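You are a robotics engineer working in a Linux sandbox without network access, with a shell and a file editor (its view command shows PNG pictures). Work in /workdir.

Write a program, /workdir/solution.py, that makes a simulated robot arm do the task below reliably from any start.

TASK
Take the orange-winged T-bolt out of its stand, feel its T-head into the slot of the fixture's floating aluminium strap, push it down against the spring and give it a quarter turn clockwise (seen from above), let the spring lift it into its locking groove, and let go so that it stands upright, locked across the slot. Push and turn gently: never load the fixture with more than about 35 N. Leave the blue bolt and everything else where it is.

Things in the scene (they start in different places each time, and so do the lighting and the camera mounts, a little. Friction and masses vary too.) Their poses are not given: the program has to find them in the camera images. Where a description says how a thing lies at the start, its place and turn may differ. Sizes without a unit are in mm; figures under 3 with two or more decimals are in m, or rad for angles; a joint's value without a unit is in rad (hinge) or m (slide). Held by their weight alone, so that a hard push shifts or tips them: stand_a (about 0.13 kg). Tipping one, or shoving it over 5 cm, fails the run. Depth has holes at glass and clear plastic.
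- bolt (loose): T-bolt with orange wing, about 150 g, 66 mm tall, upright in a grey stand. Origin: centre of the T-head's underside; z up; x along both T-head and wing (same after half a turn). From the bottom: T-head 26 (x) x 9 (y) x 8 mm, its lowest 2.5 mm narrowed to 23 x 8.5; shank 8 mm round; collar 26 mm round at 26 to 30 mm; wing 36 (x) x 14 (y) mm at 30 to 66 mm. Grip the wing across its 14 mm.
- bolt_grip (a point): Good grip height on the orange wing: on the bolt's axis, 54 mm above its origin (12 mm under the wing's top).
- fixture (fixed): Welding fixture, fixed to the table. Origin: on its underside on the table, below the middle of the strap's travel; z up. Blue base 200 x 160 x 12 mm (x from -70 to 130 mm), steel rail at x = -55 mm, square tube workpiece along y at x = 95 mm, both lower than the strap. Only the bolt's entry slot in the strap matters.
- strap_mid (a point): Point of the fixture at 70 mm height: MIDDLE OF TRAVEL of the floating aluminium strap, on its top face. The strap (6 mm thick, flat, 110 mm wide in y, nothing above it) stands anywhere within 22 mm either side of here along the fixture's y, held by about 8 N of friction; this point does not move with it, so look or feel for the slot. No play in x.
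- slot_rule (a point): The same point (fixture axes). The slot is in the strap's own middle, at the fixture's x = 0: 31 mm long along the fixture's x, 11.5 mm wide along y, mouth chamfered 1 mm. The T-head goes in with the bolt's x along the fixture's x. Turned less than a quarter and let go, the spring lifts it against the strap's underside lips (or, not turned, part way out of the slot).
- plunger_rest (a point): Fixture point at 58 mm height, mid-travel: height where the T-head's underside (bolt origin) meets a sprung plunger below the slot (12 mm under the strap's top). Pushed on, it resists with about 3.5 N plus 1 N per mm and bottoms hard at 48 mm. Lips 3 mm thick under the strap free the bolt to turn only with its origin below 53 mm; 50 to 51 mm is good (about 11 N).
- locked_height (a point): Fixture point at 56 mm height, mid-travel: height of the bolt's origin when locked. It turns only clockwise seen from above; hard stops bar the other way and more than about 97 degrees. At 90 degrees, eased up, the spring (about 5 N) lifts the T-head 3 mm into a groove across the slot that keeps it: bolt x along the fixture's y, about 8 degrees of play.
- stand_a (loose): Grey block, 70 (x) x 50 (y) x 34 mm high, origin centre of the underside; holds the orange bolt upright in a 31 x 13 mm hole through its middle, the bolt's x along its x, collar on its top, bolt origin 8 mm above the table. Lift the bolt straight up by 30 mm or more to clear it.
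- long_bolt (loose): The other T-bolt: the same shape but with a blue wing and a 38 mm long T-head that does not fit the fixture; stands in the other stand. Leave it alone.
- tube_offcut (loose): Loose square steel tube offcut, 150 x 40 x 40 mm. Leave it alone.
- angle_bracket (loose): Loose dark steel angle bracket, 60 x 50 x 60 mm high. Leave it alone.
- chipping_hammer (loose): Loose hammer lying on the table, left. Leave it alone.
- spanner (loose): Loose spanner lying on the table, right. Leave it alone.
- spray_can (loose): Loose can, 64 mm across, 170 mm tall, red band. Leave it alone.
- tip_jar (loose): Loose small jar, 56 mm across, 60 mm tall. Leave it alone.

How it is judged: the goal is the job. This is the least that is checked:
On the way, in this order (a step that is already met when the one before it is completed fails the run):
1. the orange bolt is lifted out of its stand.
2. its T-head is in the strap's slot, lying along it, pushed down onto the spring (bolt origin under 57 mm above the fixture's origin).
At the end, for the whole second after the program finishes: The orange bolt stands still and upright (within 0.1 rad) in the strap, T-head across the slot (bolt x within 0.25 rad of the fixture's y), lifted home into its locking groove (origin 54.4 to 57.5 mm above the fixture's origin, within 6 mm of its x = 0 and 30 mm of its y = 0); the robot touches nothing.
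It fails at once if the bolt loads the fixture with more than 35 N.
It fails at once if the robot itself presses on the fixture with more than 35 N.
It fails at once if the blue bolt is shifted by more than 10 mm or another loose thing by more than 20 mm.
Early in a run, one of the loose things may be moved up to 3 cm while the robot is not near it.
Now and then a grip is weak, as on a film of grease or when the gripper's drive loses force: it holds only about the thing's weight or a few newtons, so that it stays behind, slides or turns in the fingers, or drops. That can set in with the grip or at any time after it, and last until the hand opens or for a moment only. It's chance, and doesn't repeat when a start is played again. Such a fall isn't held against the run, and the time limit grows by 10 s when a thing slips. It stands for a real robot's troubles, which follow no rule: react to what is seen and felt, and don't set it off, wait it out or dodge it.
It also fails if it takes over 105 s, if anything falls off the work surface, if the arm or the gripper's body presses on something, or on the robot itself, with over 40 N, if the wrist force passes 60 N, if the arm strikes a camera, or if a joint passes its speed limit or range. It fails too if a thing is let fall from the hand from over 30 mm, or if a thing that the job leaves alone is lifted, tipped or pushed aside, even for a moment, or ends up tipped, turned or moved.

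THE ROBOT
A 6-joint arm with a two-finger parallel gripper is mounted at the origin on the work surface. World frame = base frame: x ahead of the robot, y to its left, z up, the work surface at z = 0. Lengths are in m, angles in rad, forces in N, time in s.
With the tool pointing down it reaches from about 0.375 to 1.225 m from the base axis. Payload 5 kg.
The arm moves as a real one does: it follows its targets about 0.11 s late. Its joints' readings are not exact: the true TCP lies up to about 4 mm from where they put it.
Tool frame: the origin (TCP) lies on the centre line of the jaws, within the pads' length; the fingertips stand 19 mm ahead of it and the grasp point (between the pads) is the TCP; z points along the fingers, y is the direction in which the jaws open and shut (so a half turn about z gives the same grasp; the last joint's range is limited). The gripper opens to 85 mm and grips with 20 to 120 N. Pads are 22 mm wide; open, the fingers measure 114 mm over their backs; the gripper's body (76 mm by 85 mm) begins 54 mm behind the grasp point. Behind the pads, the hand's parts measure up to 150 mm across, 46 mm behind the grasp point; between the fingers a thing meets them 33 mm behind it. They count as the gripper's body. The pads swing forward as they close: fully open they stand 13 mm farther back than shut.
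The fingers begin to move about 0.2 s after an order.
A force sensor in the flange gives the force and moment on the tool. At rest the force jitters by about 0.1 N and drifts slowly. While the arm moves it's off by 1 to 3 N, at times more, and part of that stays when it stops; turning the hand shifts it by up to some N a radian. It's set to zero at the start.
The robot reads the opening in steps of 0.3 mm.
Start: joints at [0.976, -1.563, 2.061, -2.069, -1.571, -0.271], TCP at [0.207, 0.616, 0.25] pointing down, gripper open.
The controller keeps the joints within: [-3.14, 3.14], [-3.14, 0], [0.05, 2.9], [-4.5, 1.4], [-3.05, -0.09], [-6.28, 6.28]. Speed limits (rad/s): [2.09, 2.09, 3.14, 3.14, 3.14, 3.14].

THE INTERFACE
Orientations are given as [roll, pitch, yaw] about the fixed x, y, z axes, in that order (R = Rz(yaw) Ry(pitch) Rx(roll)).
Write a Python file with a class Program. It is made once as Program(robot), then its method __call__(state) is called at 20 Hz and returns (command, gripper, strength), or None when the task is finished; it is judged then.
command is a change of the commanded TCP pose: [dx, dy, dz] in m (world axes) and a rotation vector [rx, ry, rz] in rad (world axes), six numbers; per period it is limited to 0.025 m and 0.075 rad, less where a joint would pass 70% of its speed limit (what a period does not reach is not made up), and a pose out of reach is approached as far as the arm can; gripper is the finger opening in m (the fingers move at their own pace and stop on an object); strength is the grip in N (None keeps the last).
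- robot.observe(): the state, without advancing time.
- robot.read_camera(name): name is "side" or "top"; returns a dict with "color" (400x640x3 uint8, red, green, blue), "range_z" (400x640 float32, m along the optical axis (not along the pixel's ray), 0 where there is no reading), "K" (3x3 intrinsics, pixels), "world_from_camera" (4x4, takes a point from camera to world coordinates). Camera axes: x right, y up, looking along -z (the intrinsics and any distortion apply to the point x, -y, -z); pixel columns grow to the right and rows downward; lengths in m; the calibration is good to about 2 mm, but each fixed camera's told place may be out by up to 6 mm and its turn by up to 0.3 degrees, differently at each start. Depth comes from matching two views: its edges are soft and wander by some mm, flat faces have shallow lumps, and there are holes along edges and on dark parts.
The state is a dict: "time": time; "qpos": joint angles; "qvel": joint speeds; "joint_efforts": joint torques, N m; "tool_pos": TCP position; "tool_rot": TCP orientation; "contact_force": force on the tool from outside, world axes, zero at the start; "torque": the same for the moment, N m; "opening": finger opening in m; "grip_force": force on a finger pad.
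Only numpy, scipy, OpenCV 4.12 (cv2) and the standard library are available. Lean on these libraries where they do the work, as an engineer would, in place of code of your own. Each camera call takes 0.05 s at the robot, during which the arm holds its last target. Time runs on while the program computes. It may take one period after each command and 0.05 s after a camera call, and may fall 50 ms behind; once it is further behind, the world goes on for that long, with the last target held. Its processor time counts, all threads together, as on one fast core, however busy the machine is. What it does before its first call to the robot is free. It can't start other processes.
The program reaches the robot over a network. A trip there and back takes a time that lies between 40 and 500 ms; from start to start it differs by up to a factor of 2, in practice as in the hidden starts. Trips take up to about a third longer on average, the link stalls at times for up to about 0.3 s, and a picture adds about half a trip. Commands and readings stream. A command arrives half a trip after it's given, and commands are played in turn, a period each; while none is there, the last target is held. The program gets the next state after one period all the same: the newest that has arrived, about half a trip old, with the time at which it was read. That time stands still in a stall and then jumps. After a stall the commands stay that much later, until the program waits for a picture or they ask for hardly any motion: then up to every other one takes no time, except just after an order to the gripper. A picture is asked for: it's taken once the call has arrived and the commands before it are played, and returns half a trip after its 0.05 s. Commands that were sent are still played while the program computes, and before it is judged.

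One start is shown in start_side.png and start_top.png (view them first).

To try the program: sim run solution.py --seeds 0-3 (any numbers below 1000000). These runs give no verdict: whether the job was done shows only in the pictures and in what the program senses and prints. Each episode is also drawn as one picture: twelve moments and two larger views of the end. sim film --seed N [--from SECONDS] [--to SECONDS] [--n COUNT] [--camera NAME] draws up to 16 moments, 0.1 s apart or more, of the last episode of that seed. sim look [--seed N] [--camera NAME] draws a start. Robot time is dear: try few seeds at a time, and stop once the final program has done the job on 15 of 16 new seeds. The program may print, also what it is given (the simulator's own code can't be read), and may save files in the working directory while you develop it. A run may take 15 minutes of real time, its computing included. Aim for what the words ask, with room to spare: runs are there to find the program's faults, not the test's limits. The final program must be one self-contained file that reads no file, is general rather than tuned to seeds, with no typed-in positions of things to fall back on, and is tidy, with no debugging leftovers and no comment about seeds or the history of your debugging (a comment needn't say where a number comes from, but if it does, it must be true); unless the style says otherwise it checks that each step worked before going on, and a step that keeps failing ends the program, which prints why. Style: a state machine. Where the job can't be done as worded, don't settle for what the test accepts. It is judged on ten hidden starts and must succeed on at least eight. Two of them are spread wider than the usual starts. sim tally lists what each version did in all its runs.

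View /workdir/start_side.png

View /workdir/start_top.png

```bash
cd /workdir; ls -la; sim --help; sim run --help; sim film --help; sim look --help; nproc; python3 -V
```

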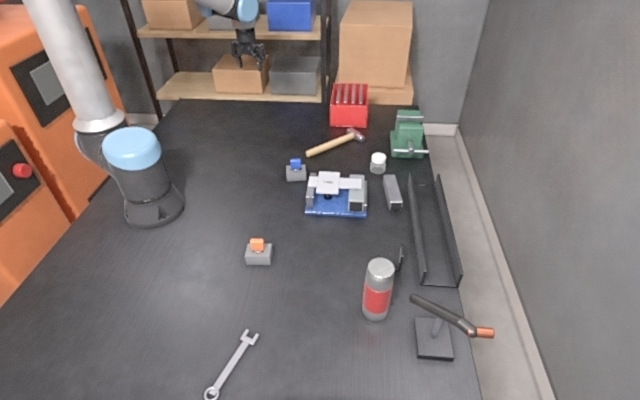

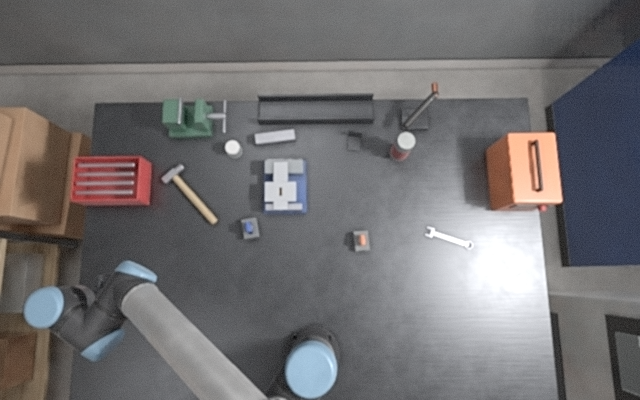

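```text
total 684
drwxr-xr-x  3 agent agent   4096 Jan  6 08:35 .
drwxr-xr-x 23 root  root    4096 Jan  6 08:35 ..
drwxr-xr-x  2 agent agent   4096 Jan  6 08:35 pics
-rw-r--r--  1 agent agent 322136 Jan  1  1970 start_side.png
-rw-r--r--  1 agent agent 364132 Jan  1  1970 start_top.png
usage: sim [-h] {run,look,film,tally} ...

positional arguments:
  {run,look,film,tally}

options:
  -h, --help            show this help message and exit
usage: sim run [-h] [--seeds SEEDS] [--film] program

positional arguments:
  program

options:
  -h, --help     show this help message and exit
  --seeds SEEDS
  --film
usage: sim film [-h] [--seed SEED] [--from START] [--to STOP] [--n N]
                [--camera CAMERA]

options:
  -h, --help       show this help message and exit
  --seed SEED
  --from START
  --to STOP
  --n N
  --camera CAMERA
usage: sim look [-h] [--seed SEED] [--camera CAMERA]

options:
  -h, --help       show this help message and exit
  --seed SEED
  --camera CAMERA
4
Python 3.13.15
```

```bash
cd /workdir; mkdir -p dev data; cat > dev/cap.py <<'E'
import numpy as np, os, time, pickle
class Program:
    def __init__(s, robot):
        s.r=robot
    def __call__(s, st):
        out={'state':st}
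        for n in ('top','side'):
            out[n]=[]
            for i in range(3):
                out[n].append(s.r.read_camera(n))
                print(n, s.r.observe()['time'])
        tag='%08d'%(int(out['top'][0]['world_from_camera'][0,3]*1e7)%10**8)
        p='/workdir/data/cap_%d_%s.pkl'%(time.time(),tag)
        pickle.dump(out,open(p,'wb')); print(p)
        print(st); print(out['top'][0]['K'],out['top'][0]['world_from_camera'],out['side'][0]['K'],out['side'][0]['world_from_camera'], out['top'][0].keys())
        return None
E
sim run dev/cap.py --seeds 0-7 | head -150; ls data pics; python3 -c "import matplotlib; print(matplotlib.__version__)"; pip list 2>/dev/null
```

```text
seed 0: ran (2.99 s)
  peaks (forces smoothed over 0.04 s; joint_speed as a share of its limit): {'wrist_N': 0.04, 'joint_speed': 0.0}
  printed:
    top 0.2
    top 0.5333
    top 0.8417
    side 1.075
    side 1.3667
    side 1.6167
    /workdir/data/cap_1799224587_02688119.pkl
    {'time': 0.0, 'qpos': array([ 0.97599441, -1.56330292,  2.06121047, -2.06879788, -1.57080052,
           -0.27101423]), 'qvel': array([ 3.80118141e-04, -2.35837422e-04, -9.80218181e-04, -1.10135332e-04,
           -1.26381538e-03,  9.75590479e-05]), 'joint_efforts': array([ 1.35466047e-03, -4.21661310e+01, -4.14528662e+01, -4.13291206e+00,
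           -8.00352418e-03,  2.06272539e-03]), 'tool_pos': array([0.20682221, 0.61623019, 0.25034121]), 'tool_rot': array([ 3.14156345e+00, -8.94399974e-05,  1.24700864e+00]), 'contact_force': array([0., 0., 0.]), 'torque': array([-3.11766288e-05, -4.38665128e-04,  2.65353098e-04]), 'grip_force': 0.0, 'opening': 0.085408}
    [[427.78230269   0.         316.6108555 ]
     [  0.         427.78230269 197.7463904 ]
     [  0.           0.           1.        ]] [[ 1.08748235e-02  9.81729436e-01 -1.89971187e-01  2.68811920e-01]
     [-9.99939815e-01  1.09523222e-02 -6.41949749e-04 -4.55860084e-02]
     [ 1.45040469e-03  1.89966735e-01  9.81789456e-01  1.58256380e+00]
     [ 0.00000000e+00  0.00000000e+00  0.00000000e+00  1.00000000e+00]] [[378.81275612   0.         314.85407961]
     [  0.         378.81275612 209.1009827 ]
     [  0.           0.           1.        ]] [[ 0.99524346 -0.05697643  0.07901985  0.65519157]
     [ 0.09678856  0.67043756 -0.73562589 -0.89541336]
     [-0.01106454  0.73977508  0.67276327  0.84690728]
     [ 0.          0.          0.          1.        ]] dict_keys(['color', 'range_z', 'K', 'world_from_camera'])
seed 1: ran (3.1 s)
  peaks (forces smoothed over 0.04 s; joint_speed as a share of its limit): {'wrist_N': 0.04, 'joint_speed': 0.0}
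  printed:
    top 0.2167
    top 0.475
    top 0.8417
    side 1.1417
    side 1.425
    side 1.7167
    /workdir/data/cap_1799224587_02681714.pkl
    {'time': 0.0, 'qpos': array([ 0.97600111, -1.56329677,  2.06120112, -2.06880455, -1.57079863,
           -0.27099649]), 'qvel': array([-0.00013859,  0.00012981, -0.00086959,  0.00017083,  0.00017958,
            0.00075205]), 'joint_efforts': array([ 2.52937638e-03, -4.21732345e+01, -4.14501850e+01, -4.13210758e+00,
           -2.01743330e-03,  4.94045811e-03]), 'tool_pos': array([0.20682175, 0.61623792, 0.25034398]), 'tool_rot': array([ 3.14156263e+00, -9.94690175e-05,  1.24699761e+00]), 'contact_force': array([0., 0., 0.]), 'torque': array([0.00508438, 0.00338939, 0.00191585]), 'grip_force': 0.0, 'opening': 0.085408}
    [[427.78230269   0.         316.6108555 ]
     [  0.         427.78230269 197.7463904 ]
     [  0.           0.           1.        ]] [[ 0.01408822  0.98073914 -0.19481339  0.26817148]
     [-0.99970428  0.01767766  0.01669865 -0.02491004]
     [ 0.01982086  0.19452053  0.98069817  1.56445151]
     [ 0.          0.          0.          1.        ]] [[378.81275612   0.         314.85407961]
     [  0.         378.81275612 209.1009827 ]
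     [  0.           0.           1.        ]] [[ 0.99066032 -0.08547824  0.10623368  0.67166976]
     [ 0.13621855  0.65500442 -0.7432454  -0.89797853]
     [-0.00605222  0.75077472  0.66053061  0.84272979]
     [ 0.          0.          0.          1.        ]] dict_keys(['color', 'range_z', 'K', 'world_from_camera'])
seed 2: ran (2.51 s)
  peaks (forces smoothed over 0.04 s; joint_speed as a share of its limit): {'wrist_N': 0.04, 'joint_speed': 0.0}
  printed:
    top 0.225
    top 0.4167
    top 0.6167
    side 0.7833
    side 0.975
    side 1.1583
    /workdir/data/cap_1799224587_02659904.pkl
    {'time': 0.0, 'qpos': array([ 0.97601014, -1.56329654,  2.06120543, -2.0687985 , -1.57080593,
           -0.27099111]), 'qvel': array([-0.00023213, -0.00033851,  0.00024794,  0.00047268, -0.00018387,
           -0.00045399]), 'joint_efforts': array([ 1.37412086e-03, -4.21780096e+01, -4.14530779e+01, -4.13302005e+00,
           -7.51198581e-03, -4.00622990e-03]), 'tool_pos': array([0.2068156 , 0.6162354 , 0.25034042]), 'tool_rot': array([ 3.14155843e+00, -8.73097380e-05,  1.24700125e+00]), 'contact_force': array([0., 0., 0.]), 'torque': array([-7.80509750e-05,  7.38649081e-04,  5.57010436e-04]), 'grip_force': 0.0, 'opening': 0.085408}
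    [[427.78230269   0.         316.6108555 ]
     [  0.         427.78230269 197.7463904 ]
     [  0.           0.           1.        ]] [[ 0.0023082   0.98160337 -0.19091751  0.26599042]
     [-0.99973109 -0.00214016 -0.02309041 -0.05356871]
     [-0.02307422  0.19091946  0.98133447  1.56569763]
     [ 0.          0.          0.          1.        ]] [[378.81275612   0.         314.85407961]
     [  0.         378.81275612 209.1009827 ]
     [  0.           0.           1.        ]] [[ 0.99200804 -0.0977619   0.07976633  0.65666892]
     [ 0.12439649  0.65202619 -0.74792203 -0.88706847]
     [ 0.02110854  0.75186732  0.65897646  0.85085217]
     [ 0.          0.          0.          1.        ]] dict_keys(['color', 'range_z', 'K', 'world_from_camera'])
seed 3: ran (2.98 s)
  peaks (forces smoothed over 0.04 s; joint_speed as a share of its limit): {'wrist_N': 0.04, 'joint_speed': 0.0}
  printed:
    top 0.2
    top 0.45
    top 0.7667
    side 1.0333
    side 1.3
    side 1.5917
    /workdir/data/cap_1799224587_02948955.pkl
    {'time': 0.0, 'qpos': array([ 0.97600364, -1.56329775,  2.06119874, -2.06879927, -1.5707896 ,
           -0.27100002]), 'qvel': array([-0.00035566,  0.00037236, -0.00014697,  0.00062199, -0.00078656,
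           -0.00027784]), 'joint_efforts': array([-3.15980455e-03, -4.21860321e+01, -4.14542983e+01, -4.12694260e+00,
           -4.95571831e-03, -8.80957158e-04]), 'tool_pos': array([0.20681806, 0.61623965, 0.25034544]), 'tool_rot': array([ 3.14157184e+00, -1.00029642e-04,  1.24700366e+00]), 'contact_force': array([0., 0., 0.]), 'torque': array([-0.00400265,  0.00062692,  0.00305132]), 'grip_force': 0.0, 'opening': 0.085408}
    [[427.78230269   0.         316.6108555 ]
     [  0.         427.78230269 197.7463904 ]
     [  0.           0.           1.        ]] [[ 1.47680107e-02  9.87053662e-01 -1.59709027e-01  2.94895570e-01]
     [-9.99890140e-01  1.43754749e-02 -3.61296530e-03 -5.70838774e-02]
     [-1.27029752e-03  1.59744838e-01  9.87157522e-01  1.59860759e+00]
     [ 0.00000000e+00  0.00000000e+00  0.00000000e+00  1.00000000e+00]] [[378.81275612   0.         314.85407961]
     [  0.         378.81275612 209.1009827 ]
     [  0.           0.           1.        ]] [[ 0.9898814  -0.10163331  0.09902269  0.67260867]
     [ 0.14155483  0.65883826 -0.73884666 -0.88490583]
     [ 0.00985149  0.7453877   0.66655842  0.83970342]
     [ 0.          0.          0.          1.        ]] dict_keys(['color', 'range_z', 'K', 'world_from_camera'])
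seed 4: ran (2.98 s)
  peaks (forces smoothed over 0.04 s; joint_speed as a share of its limit): {'wrist_N': 0.04, 'joint_speed': 0.0}
  printed:
    top 0.225
    top 0.5167
    top 0.7833
    side 1.0417
    side 1.275
    side 1.6
    /workdir/data/cap_1799224592_02848610.pkl
    {'time': 0.0, 'qpos': array([ 0.97600269, -1.56329649,  2.06120354, -2.06879389, -1.57079723,
           -0.27100048]), 'qvel': array([-7.69514157e-05,  1.75209463e-04, -4.42409964e-04, -1.32771024e-04,
           -9.84579778e-04,  2.75985365e-04]), 'joint_efforts': array([ 4.29399806e-04, -4.21822126e+01, -4.14543225e+01, -4.13087183e+00,
           -1.23565589e-02, -3.06846948e-03]), 'tool_pos': array([0.20681812, 0.616235  , 0.25034101]), 'tool_rot': array([ 3.14156755e+00, -8.69640498e-05,  1.24700318e+00]), 'contact_force': array([0., 0., 0.]), 'torque': array([ 0.00071004, -0.00132801,  0.00621443]), 'grip_force': 0.0, 'opening': 0.085408}
    [[427.78230269   0.         316.6108555 ]
     [  0.         427.78230269 197.7463904 ]
     [  0.           0.           1.        ]] [[-2.69293885e-02  9.81336379e-01 -1.90404096e-01  2.84861086e-01]
     [-9.99623036e-01 -2.74548752e-02 -1.22007521e-04 -5.40855232e-02]
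     [-5.34725112e-03  1.90329035e-01  9.81705794e-01  1.58823669e+00]
     [ 0.00000000e+00  0.00000000e+00  0.00000000e+00  1.00000000e+00]] [[378.81275612   0.         314.85407961]
     [  0.         378.81275612 209.1009827 ]
     [  0.           0.           1.        ]] [[ 0.99739948 -0.037216    0.06171905  0.64820694]
     [ 0.07057758  0.67780576 -0.73184572 -0.88649648]
     [-0.01459716  0.73429852  0.67866973  0.84083471]
     [ 0.          0.          0.          1.        ]] dict_keys(['color', 'range_z', 'K', 'world_from_camera'])
seed 5: ran (2.63 s)
  peaks (forces smoothed over 0.04 s; joint_speed as a share of its limit): {'wrist_N': 0.04, 'joint_speed': 0.0}
  printed:
    top 0.1167
    top 0.4833
    top 0.6833
    side 0.8667
    side 1.0833
    side 1.2833
    /workdir/data/cap_1799224593_02720108.pkl
    {'time': 0.0, 'qpos': array([ 0.97600414, -1.5633036 ,  2.0612018 , -2.06880949, -1.57079596,
           -0.27100891]), 'qvel': array([ 2.08850378e-04,  7.89218456e-04, -5.94746666e-04, -4.67436813e-04,
           -4.07196494e-04,  8.57653771e-05]), 'joint_efforts': array([ 9.65228229e-04, -4.21921410e+01, -4.14597484e+01, -4.12837505e+00,
           -1.38104785e-02,  2.41787877e-03]), 'tool_pos': array([0.20681956, 0.61623937, 0.25034842]), 'tool_rot': array([ 3.14156223e+00, -1.10871506e-04,  1.24701305e+00]), 'contact_force': array([0., 0., 0.]), 'torque': array([-0.00598071, -0.00210348, -0.00051024]), 'grip_force': 0.0, 'opening': 0.085408}
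    [[427.78230269   0.         316.6108555 ]
     [  0.         427.78230269 197.7463904 ]
     [  0.           0.           1.        ]] [[-0.0068686   0.98294255 -0.18378458  0.27201088]
     [-0.99996785 -0.00599113  0.00532932 -0.04585738]
     [ 0.00413734  0.18381527  0.9829521   1.59592118]
     [ 0.          0.          0.          1.        ]] [[378.81275612   0.         314.85407961]
     [  0.         378.81275612 209.1009827 ]
     [  0.           0.           1.        ]] [[ 0.99208376 -0.07534908  0.10046058  0.66161587]
     [ 0.12517576  0.65733368 -0.74313085 -0.89842369]
     [-0.01004189  0.74982328  0.66156195  0.8610168 ]
     [ 0.          0.          0.          1.        ]] dict_keys(['color', 'range_z', 'K', 'world_from_camera'])
data:
cap_1799224587_02659904.pkl
cap_1799224587_02681714.pkl
cap_1799224587_02688119.pkl
cap_1799224587_02948955.pkl
cap_1799224592_02848610.pkl
cap_1799224593_02638212.pkl
cap_1799224593_02720108.pkl
cap_1799224594_02530339.pkl

pics:
Traceback (most recent call last):
  File "<string>", line 1, in <module>
    import matplotlib; print(matplotlib.__version__)
    ^^^^^^^^^^^^^^^^^
ModuleNotFoundError: No module named 'matplotlib'
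```

```bash
cd /workdir; cat > dev/v1.py <<'E'
import pickle,glob,numpy as np,cv2
fs=sorted(glob.glob('data/cap*'))
def proj(c,p):
    T=np.linalg.inv(c['world_from_camera']); q=T[:3,:3]@p+T[:3,3]; q=q*[1,-1,-1]; u=c['K']@q; return u[:2]/u[2]
for n in ('top','side'):
    ims=[]
    for f in fs:
        d=pickle.load(open(f,'rb')); c=d[n][0]
        u=proj(c,np.array([.6,0,0])).astype(int)
        ims.append(cv2.resize(c['color'][max(0,u[1]-100):max(0,u[1]-100)+200,u[0]-140:u[0]+140,::-1],None,fx=2,fy=2,interpolation=cv2.INTER_CUBIC))
    ims.append(ims[0]*0)
    cv2.imwrite(f'pics/all_{n}.png',np.vstack([np.hstack(ims[i:i+3]) for i in (0,3,6)]))
E
python3 dev/v1.py
```

View /workdir/pics/all_top.png

View /workdir/pics/all_side.png

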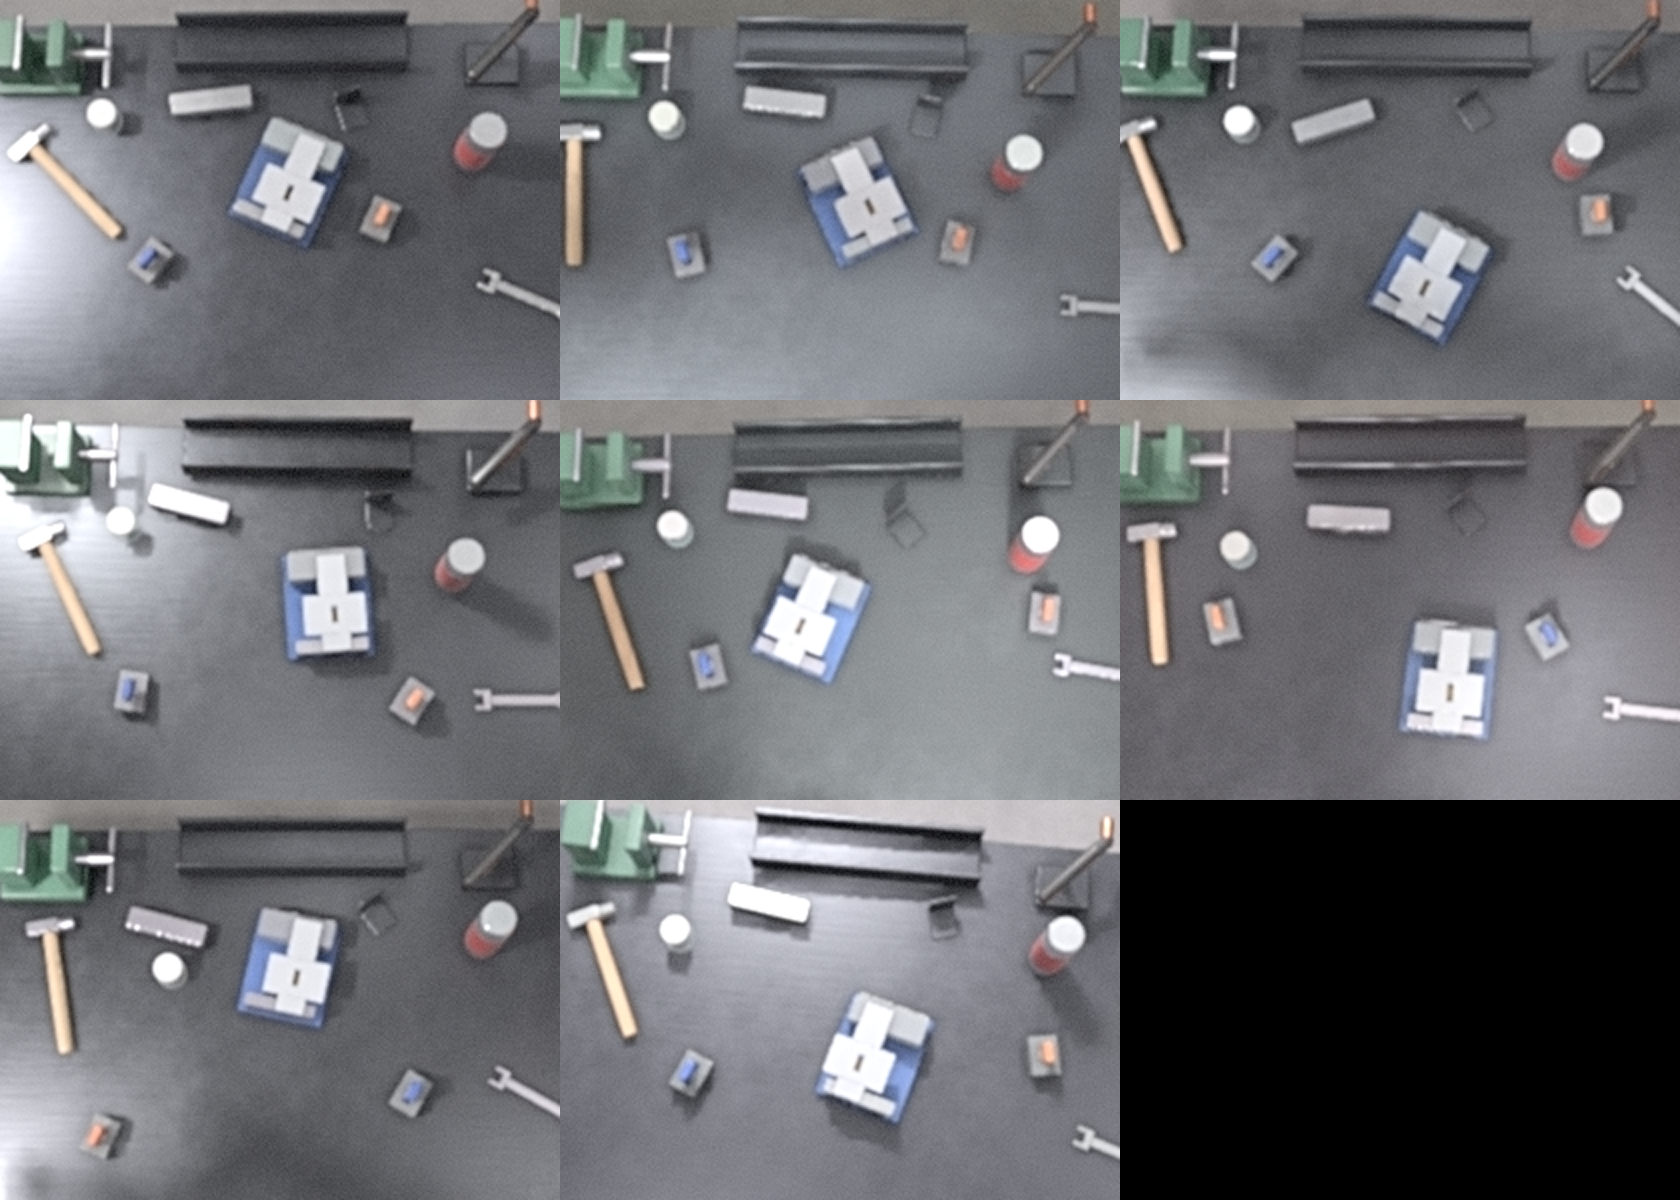

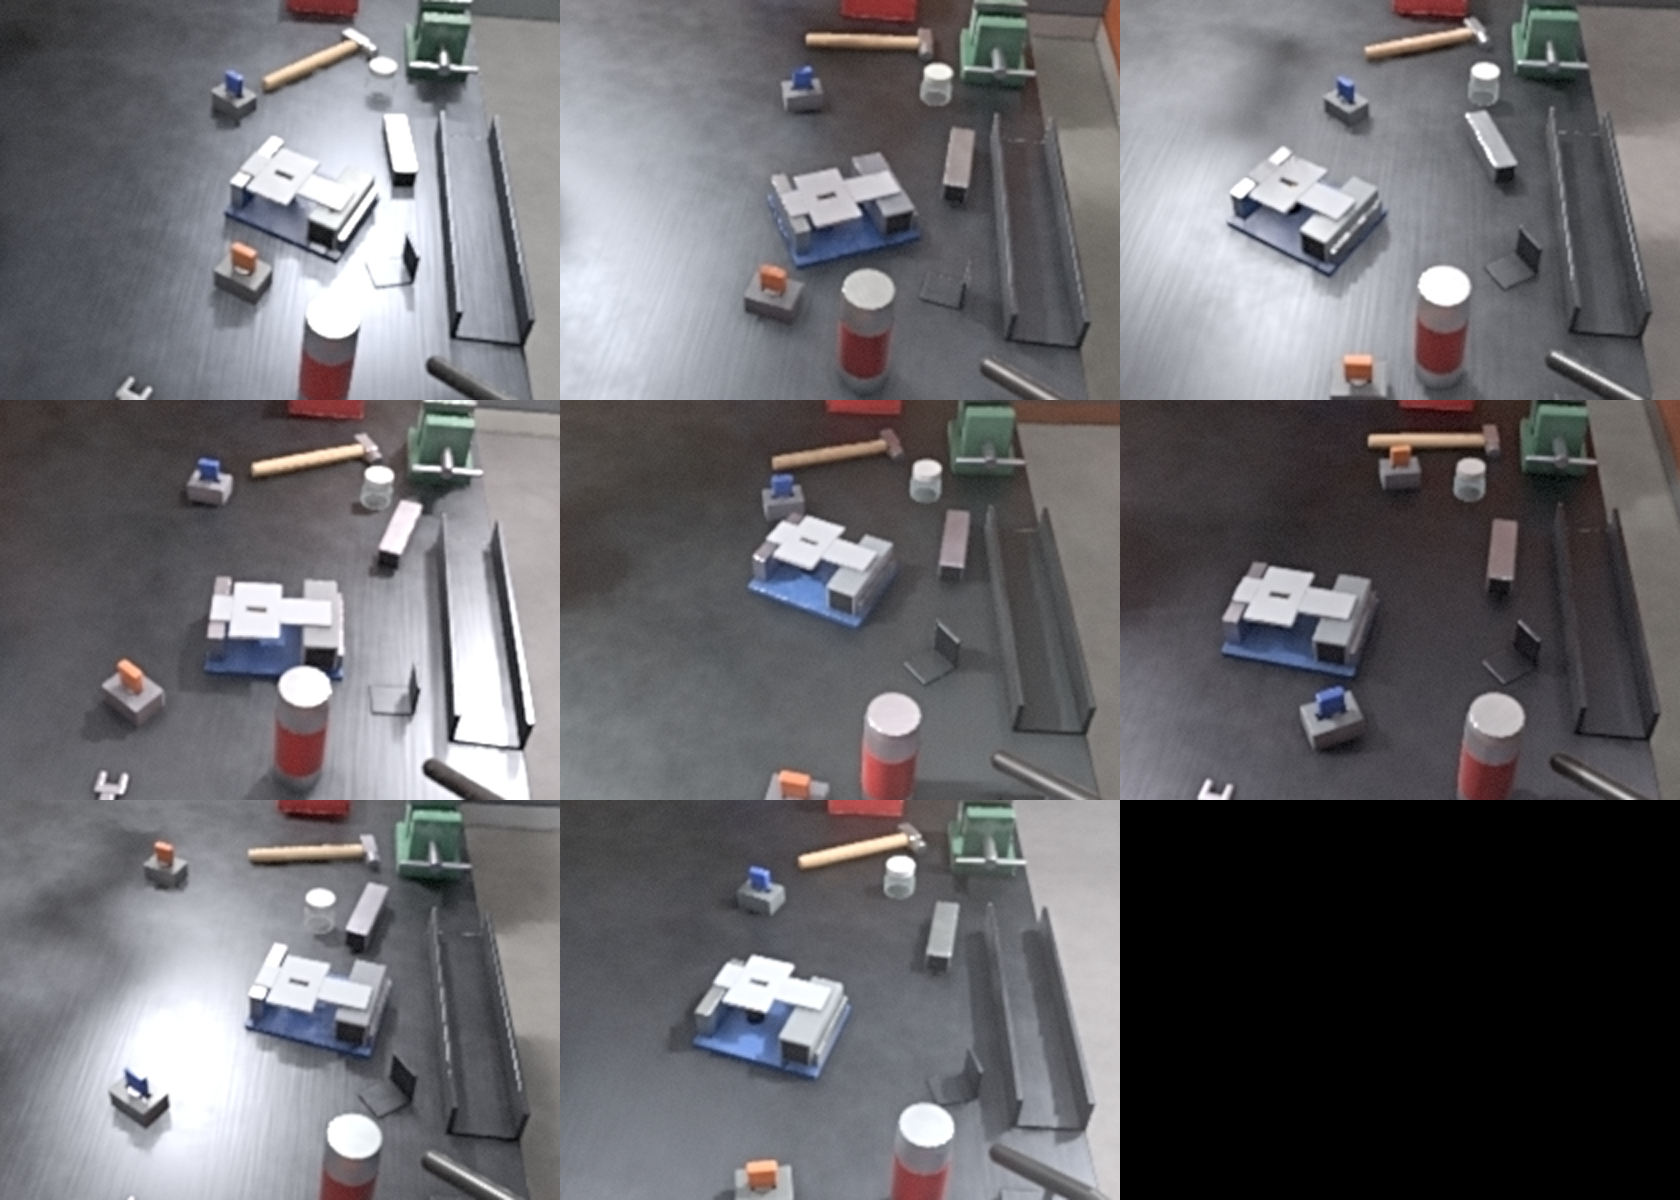

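```bash
cd /workdir; cat > dev/cm.py <<'E'
import pickle,glob,numpy as np,cv2
fs=sorted(glob.glob('/workdir/data/cap*'))
def proj(c,p):
    T=np.linalg.inv(c['world_from_camera']); q=(p@T[:3,:3].T+T[:3,3])*[1,-1,-1]; u=q@c['K'].T; return u[...,:2]/u[...,2:]
def cloud(c,z=None):
    z=c['range_z'] if z is None else z;K=c['K'];v,u=np.mgrid[:400,:640]
    p=np.stack([(u-K[0,2])/K[0,0]*z,-(v-K[1,2])/K[1,1]*z,-z],-1);T=c['world_from_camera']
    return p@T[:3,:3].T+T[:3,3]
def rect(c,img,ctr,z,half,res):
    g=np.arange(-half,half,res);X,Y=np.meshgrid(g,-g)
    P=np.stack([X+ctr[0],Y+ctr[1],X*0+z],-1);u=proj(c,P).astype(np.float32)
    return cv2.remap(img,u[...,0],u[...,1],cv2.INTER_CUBIC)
E
cat > dev/v2.py <<'E'
from cm import *
rows=[];rows2=[]
for f in fs[:5]:
    d=pickle.load(open(f,'rb')); c=d['top'][0]; P=cloud(c)
    col=c['color'].astype(int)
    m=(abs(P[...,2]-.07)<.008)&(col.min(2)>150)&(abs(P[...,1])<.3)&(P[...,0]>.35)&(P[...,0]<.8)
    n,l,s,_=cv2.connectedComponentsWithStats(m.astype('u1'));k=1+s[1:,4].argmax();ctr=P[l==k].mean(0)
    m=(col[...,0]-col[...,2]>70)&(col[...,1]-col[...,2]>15)&(abs(P[...,2]-.06)<.025)&(P[...,0]<.8)&(abs(P[...,1])<.5)
    b=np.median(P[m],0); print(ctr,b,m.sum())
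    r=[];r2=[]
    for n in('top','side'):
        c=d[n][0];P=cloud(c);z=np.where(c['range_z']>0,P[...,2],-.02)
        zz=cv2.applyColorMap(np.clip((z+.02)/.11*255,0,255).astype('u1'),cv2.COLORMAP_TURBO)
        r+= [rect(c,c['color'][...,::-1].copy(),ctr,.07,.14,.0008),rect(c,zz,ctr,.07,.14,.0008)]
        r2+= [rect(c,c['color'][...,::-1].copy(),b,.074,.07,.0004),rect(c,zz,b,.074,.07,.0004)]
        t=(abs(P[...,2])<.012)&(c['range_z']>0)&(P[...,0]>.2)&(P[...,0]<.85)&(abs(P[...,1])<.6)
        A=np.c_[P[t][:,:2]-[.6,0],np.ones(t.sum())];co=np.linalg.lstsq(A,P[t][:,2],rcond=None)[0];print(n,co,np.std(A@co-P[t][:,2]),np.std((cloud(d[n][1])-P)[t&(d[n][1]['range_z']>0)][:,2]))
    rows.append(np.hstack(r));rows2.append(np.hstack(r2))
cv2.imwrite('pics/a.png',np.vstack(rows));cv2.imwrite('pics/b.png',np.vstack(rows2))
E
python3 dev/v2.py
```

View /workdir/pics/a.png

View /workdir/pics/b.png

```text
[ 0.62123775 -0.02139472  0.06961987] [ 0.56186527 -0.1837048   0.06472841] 18
top [0.00213517 0.00103056 0.00097035] 0.004364063623611008 0.005445298465429076
side [ 0.00467042  0.00128485 -0.00186696] 0.0029950251994479288 0.002768693366493443
[ 0.60274468 -0.03831122  0.06650432] [ 0.52633964 -0.21269861  0.05891513] 7
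top [ 0.00147292  0.00392453 -0.00207558] 0.004418843407749871 0.005523043268827054
side [ 0.00069227  0.00072823 -0.00547   ] 0.0034315471736008564 0.0027526902057894618
[ 0.45028506 -0.05499192  0.06999001] [ 0.57143089 -0.3591428   0.06662793] 23
top [-0.00262315 -0.00030524  0.00208296] 0.00429738616055918 0.005506914419966884
side [-0.00263316  0.0020163  -0.00276386] 0.0030720695771112565 0.002812371396173407
[ 0.59037598 -0.09308066  0.07077708] [ 0.41355814 -0.24330087  0.07340018] 17
top [-0.00049648 -0.00284012  0.00541566] 0.0037759955336139944 0.0053603667655162295
side [ 0.00313067 -0.00341358 -0.00516848] 0.0032169254557780384 0.0027609263578889974
[0.56922647 0.06213141 0.06566829] [ 0.56188807 -0.37532679  0.05444777] 5
top [ 0.00144173  0.00122704 -0.0048381 ] 0.004298074953431917 0.005494335890749513
side [-0.00202239  0.00129475  0.00074559] 0.0027289631896541084 0.0026723087596361114
```

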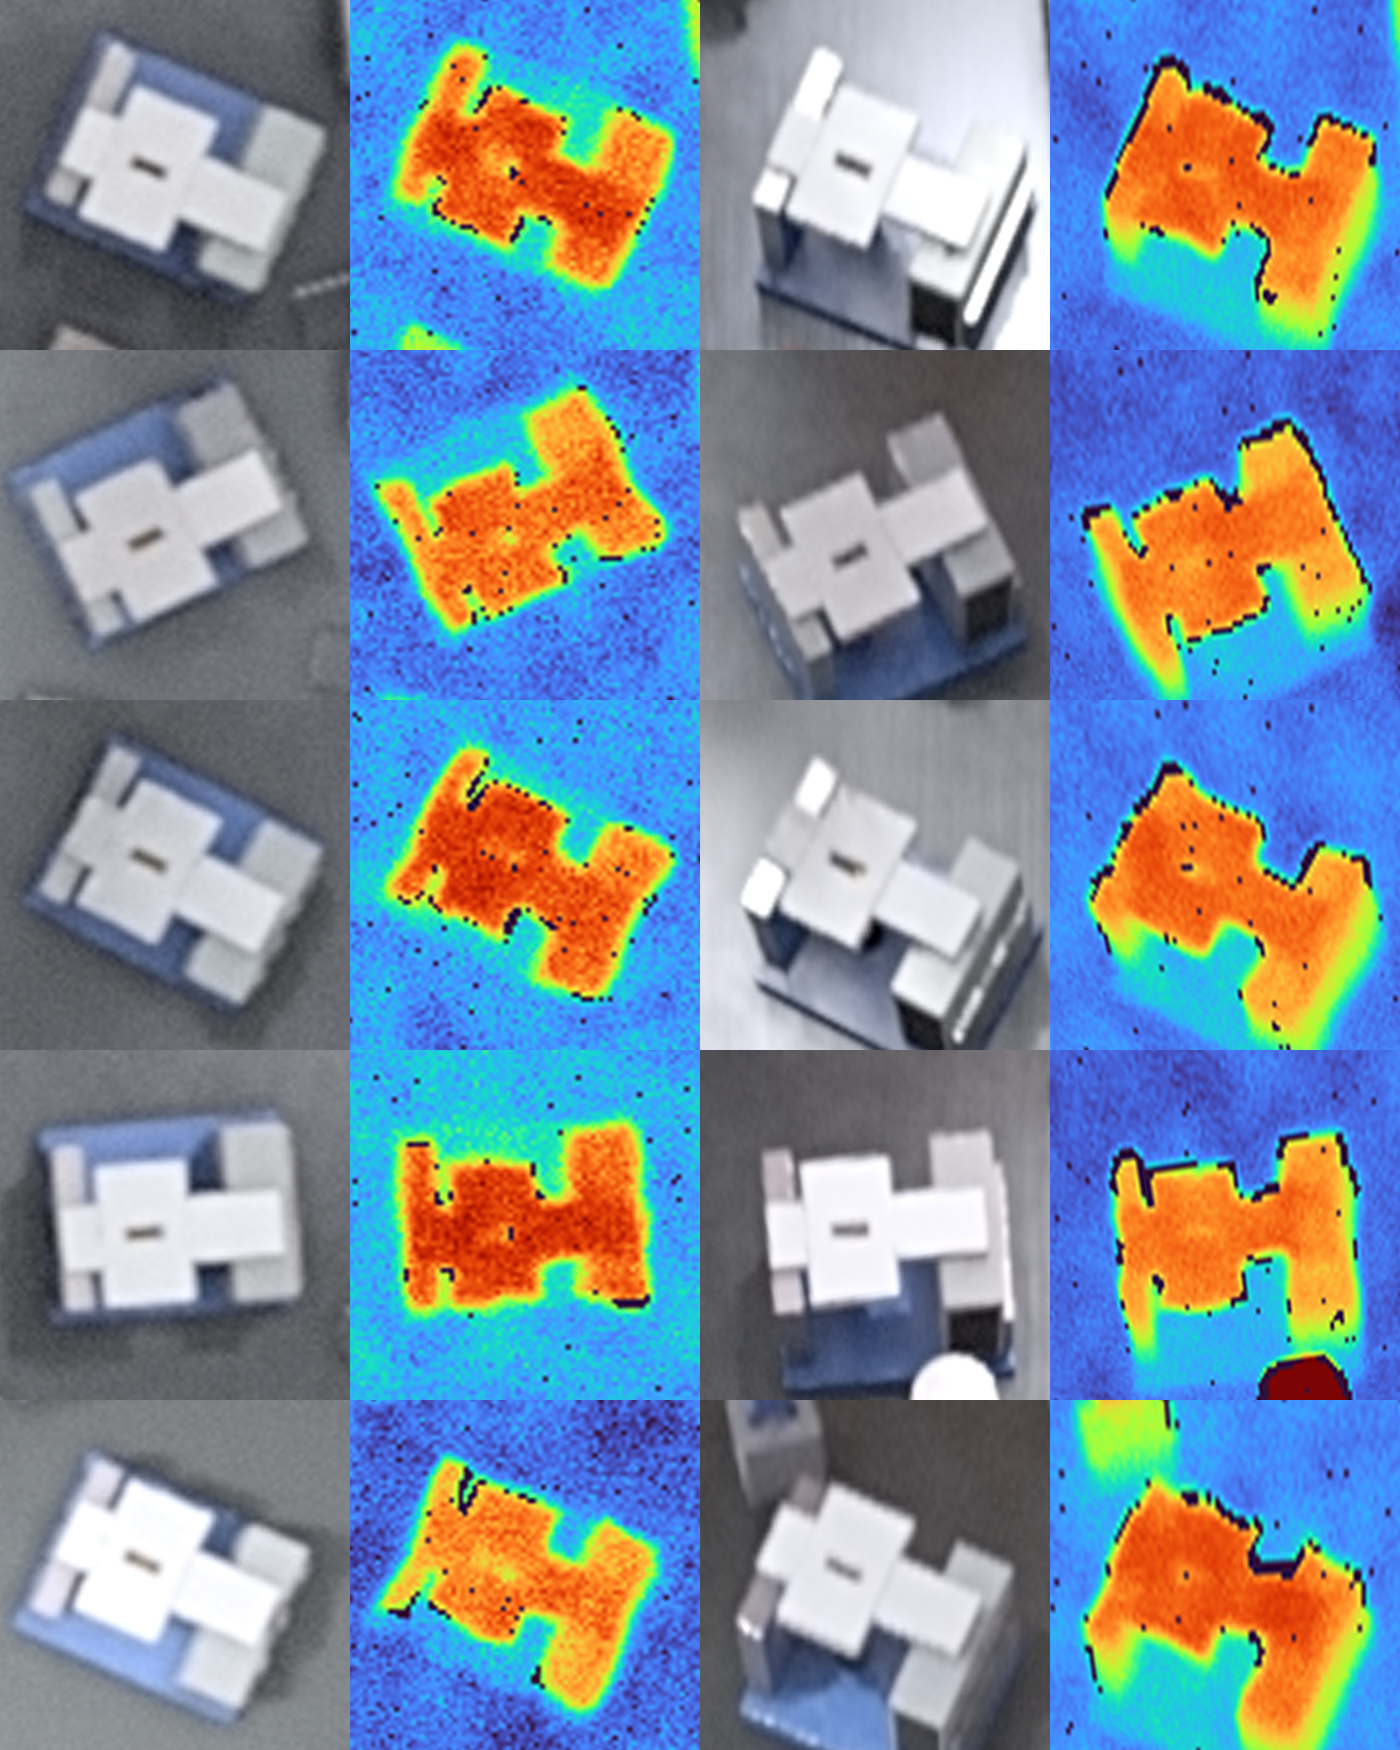

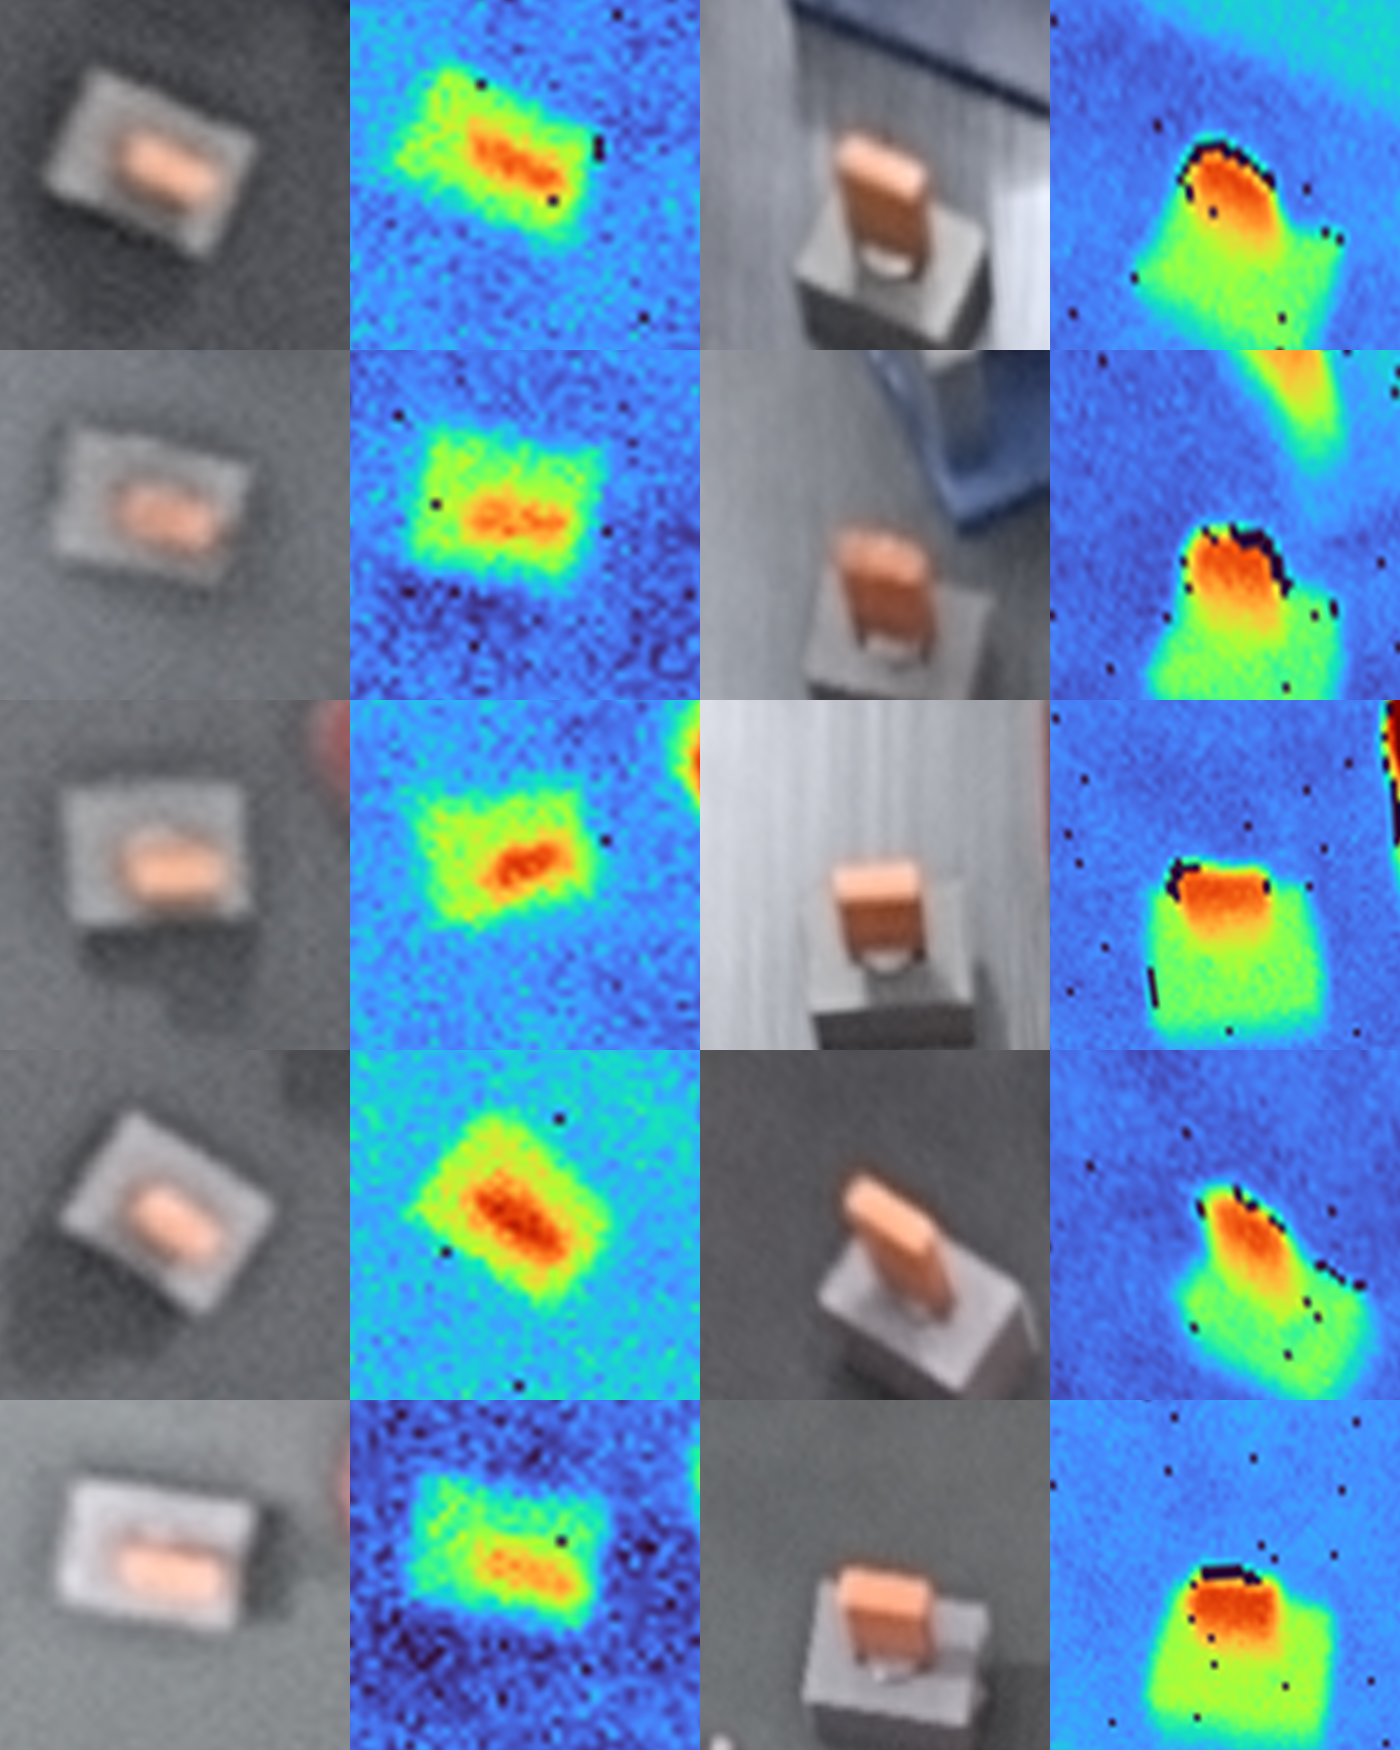

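```bash
cd /workdir; cat > dev/exp1.py <<'E'
import numpy as np, time, pickle, cv2
from scipy.spatial.transform import Rotation as Rot
def proj(c,p):
    T=np.linalg.inv(c['world_from_camera']); q=(p@T[:3,:3].T+T[:3,3])*[1,-1,-1]; u=q@c['K'].T; return u[...,:2]/u[...,2:]
def cloud(c):
    z=c['range_z'];K=c['K'];v,u=np.mgrid[:400,:640]
    p=np.stack([(u-K[0,2])/K[0,0]*z,-(v-K[1,2])/K[1,1]*z,-z],-1);T=c['world_from_camera']
    return p@T[:3,:3].T+T[:3,3]
def blob(c,img,ctr,z,half,sub):
    g=np.arange(-half,half,.001);X,Y=np.meshgrid(g,g)
    P=np.stack([X+ctr[0],Y+ctr[1],X*0+z],-1);u=proj(c,P).astype(np.float32)
    w=cv2.remap(img.astype('f4'),u[...,0],u[...,1],cv2.INTER_CUBIC); w=w-np.median(w); w=np.maximum(w-sub*w.max(),0)
    m=cv2.moments(w)
    return np.array([m['m10']/m['m00']*.001-half+ctr[0],m['m01']/m['m00']*.001-half+ctr[1]]),.5*np.arctan2(2*m['mu11'],m['mu20']-m['mu02'])
def down(y): return Rot.from_euler('xyz',[np.pi,0,y])
class Program:
    def __init__(s, robot):
        s.r=robot; s.g=None; s.log=[]; s.pics=[]; s.grip=.045; s.tag=''
    def __call__(s, st):
        s.st=st
        if s.g is None:
            s.p=st['tool_pos'].copy(); s.R=Rot.from_euler('xyz',st['tool_rot']); s.g=s.run()
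        s.log.append((s.tag,s.p.copy(),s.R.as_euler('xyz'),st))
        try: c=next(s.g)
        except StopIteration:
            pickle.dump((s.log,s.pics),open('/workdir/data/exp1_%d.pkl'%(s.pics[0][2]['world_from_camera'][0,3]*1e6),'wb')); return None
        s.p=s.p+c[:3]; s.R=Rot.from_rotvec(c[3:])*s.R
        return c,s.grip,60
    def wait(s,t):
        for i in range(int(t*20)): yield np.zeros(6)
    def move(s,p,R=None,v=.25):
        R=s.R if R is None else R
        d=np.r_[np.array(p)-s.p,(R*s.R.inv()).as_rotvec()]
        n=int(max(np.linalg.norm(d[:3])/v,np.linalg.norm(d[3:])/.7,.2)*20*1.5)+1
        t=np.linspace(0,1,n+1);t=t*t*(3-2*t)
        for k in np.diff(t): yield d*k
    def pic(s,n):
        c=s.r.read_camera(n); s.pics.append((s.tag,n,c,s.r.observe())); return c
    def run(s):
        c=s.pic('top'); s.pic('side');P=cloud(c); col=c['color'].astype(int)
        m=(abs(P[...,2]-.068)<.014)&(col.min(2)>150)&(abs(P[...,1])<.3)&(P[...,0]>.35)&(P[...,0]<.8)
        n,l,t,_=cv2.connectedComponentsWithStats(m.astype('u1'));k=1+t[1:,4].argmax();ctr=P[l==k].mean(0)
        g=col.mean(2).astype('f4'); bh=cv2.morphologyEx(g,cv2.MORPH_BLACKHAT,np.ones((7,7)))
        bh[np.linalg.norm(P[...,:2]-ctr[:2]+[.02,0],axis=2)>.03]=0; bh[P[...,2]<.055]=0
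        i=np.unravel_index(cv2.GaussianBlur(bh,(0,0),1.5).argmax(),bh.shape)
        slot,sy=blob(c,-g,P[i],.07,.025,.3)
        m=(col[...,0]-col[...,2]>50)&(col[...,1]-col[...,2]>10)&(abs(P[...,2]-.06)<.025)&(P[...,0]<.75)&(abs(P[...,1])<.5)
        b,by=blob(c,col[...,0]-col[...,2],np.median(P[m],0),.068,.04,.3)
        print(slot,sy,b,by)
        s.tag='go'; yield from s.move([*b,.25],down(by)); yield from s.move([*b,.12]);yield from s.move([*b,.062],v=.06); yield from s.wait(.5)
        s.tag='pre'; s.pic('side'); s.pic('top')
        s.tag='close'; s.grip=0; yield from s.wait(1.5); s.pic('side')
        s.tag='lift'; yield from s.move([*b,.16],v=.1); yield from s.wait(.8); s.pic('side');s.pic('top')
        q=slot+.025*np.array([-np.sin(sy),np.cos(sy)])
        s.tag='carry'; yield from s.move([*slot,.16],down(sy)); yield from s.wait(.6); s.pic('side');s.pic('top')
        s.tag='hover'; yield from s.move([*slot,.135]); yield from s.wait(.6); s.pic('side')
        yield from s.move([*q,.132]); yield from s.wait(.8)
        f0=s.st['contact_force'].copy(); s.tag='touch'
        while s.st['contact_force'][2]-f0[2]<3 and s.p[2]>.11: yield np.r_[0,0,-.0001,0,0,0]
        s.tag='hold'; yield from s.wait(1.); s.pic('side')
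        for i in range(4):
            if s.st['contact_force'][2]-f0[2]>18: break
            s.tag='step%d'%i; yield np.r_[0,0,-.0002,0,0,0]; yield from s.wait(.8)
        s.tag='back'
        while s.st['contact_force'][2]-f0[2]>7: 
            yield np.r_[0,0,.0001,0,0,0]; yield from s.wait(.4)
        s.tag='slide'
        for i in range(200):
            yield np.r_[(slot-q)/25*.2,0,0,0,0]
            if np.linalg.norm((s.st['contact_force']-f0)[:2])>8: break
        s.tag='up'; yield from s.wait(.5); yield from s.move(s.p+[0,0,.02]); yield from s.wait(.6)
        s.tag='turn'; yield from s.move(s.p,down(sy-1.57)); yield from s.wait(.8); s.pic('side')
E
sim run dev/exp1.py --seeds 0-1; ls pics data
```

```text
seed 0: ran (45.61 s, 0.05 s of it while the program computed)
  peaks (forces smoothed over 0.04 s; joint_speed as a share of its limit): {'wrist_N': 19.67, 'joint_speed': 0.3}
  printed:
    [ 0.4286346  -0.04281698] -0.44625477887229137 [ 0.5718077  -0.35878108] -0.01902392591539687
seed 1: ran (45.94 s, 0.06 s of it while the program computed)
  peaks (forces smoothed over 0.04 s; joint_speed as a share of its limit): {'wrist_N': 17.78, 'joint_speed': 0.3}
  printed:
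    [ 0.57914999 -0.04934201] 0.4347312576940073 [ 0.52473569 -0.21119792] -0.2441990822297827
seed 0 drawn, picture: /workdir/pics/film_10_0.png
seed 1 drawn, picture: /workdir/pics/film_10_1.png
2 run
data:
cap_1799224587_02659904.pkl
cap_1799224587_02681714.pkl
cap_1799224587_02688119.pkl
cap_1799224587_02948955.pkl
cap_1799224592_02848610.pkl
cap_1799224593_02638212.pkl
cap_1799224593_02720108.pkl
cap_1799224594_02530339.pkl
exp1_268171.pkl
exp1_268811.pkl

pics:
a.png
all_side.png
all_top.png
b.png
film_10_0.png
film_10_1.png
```

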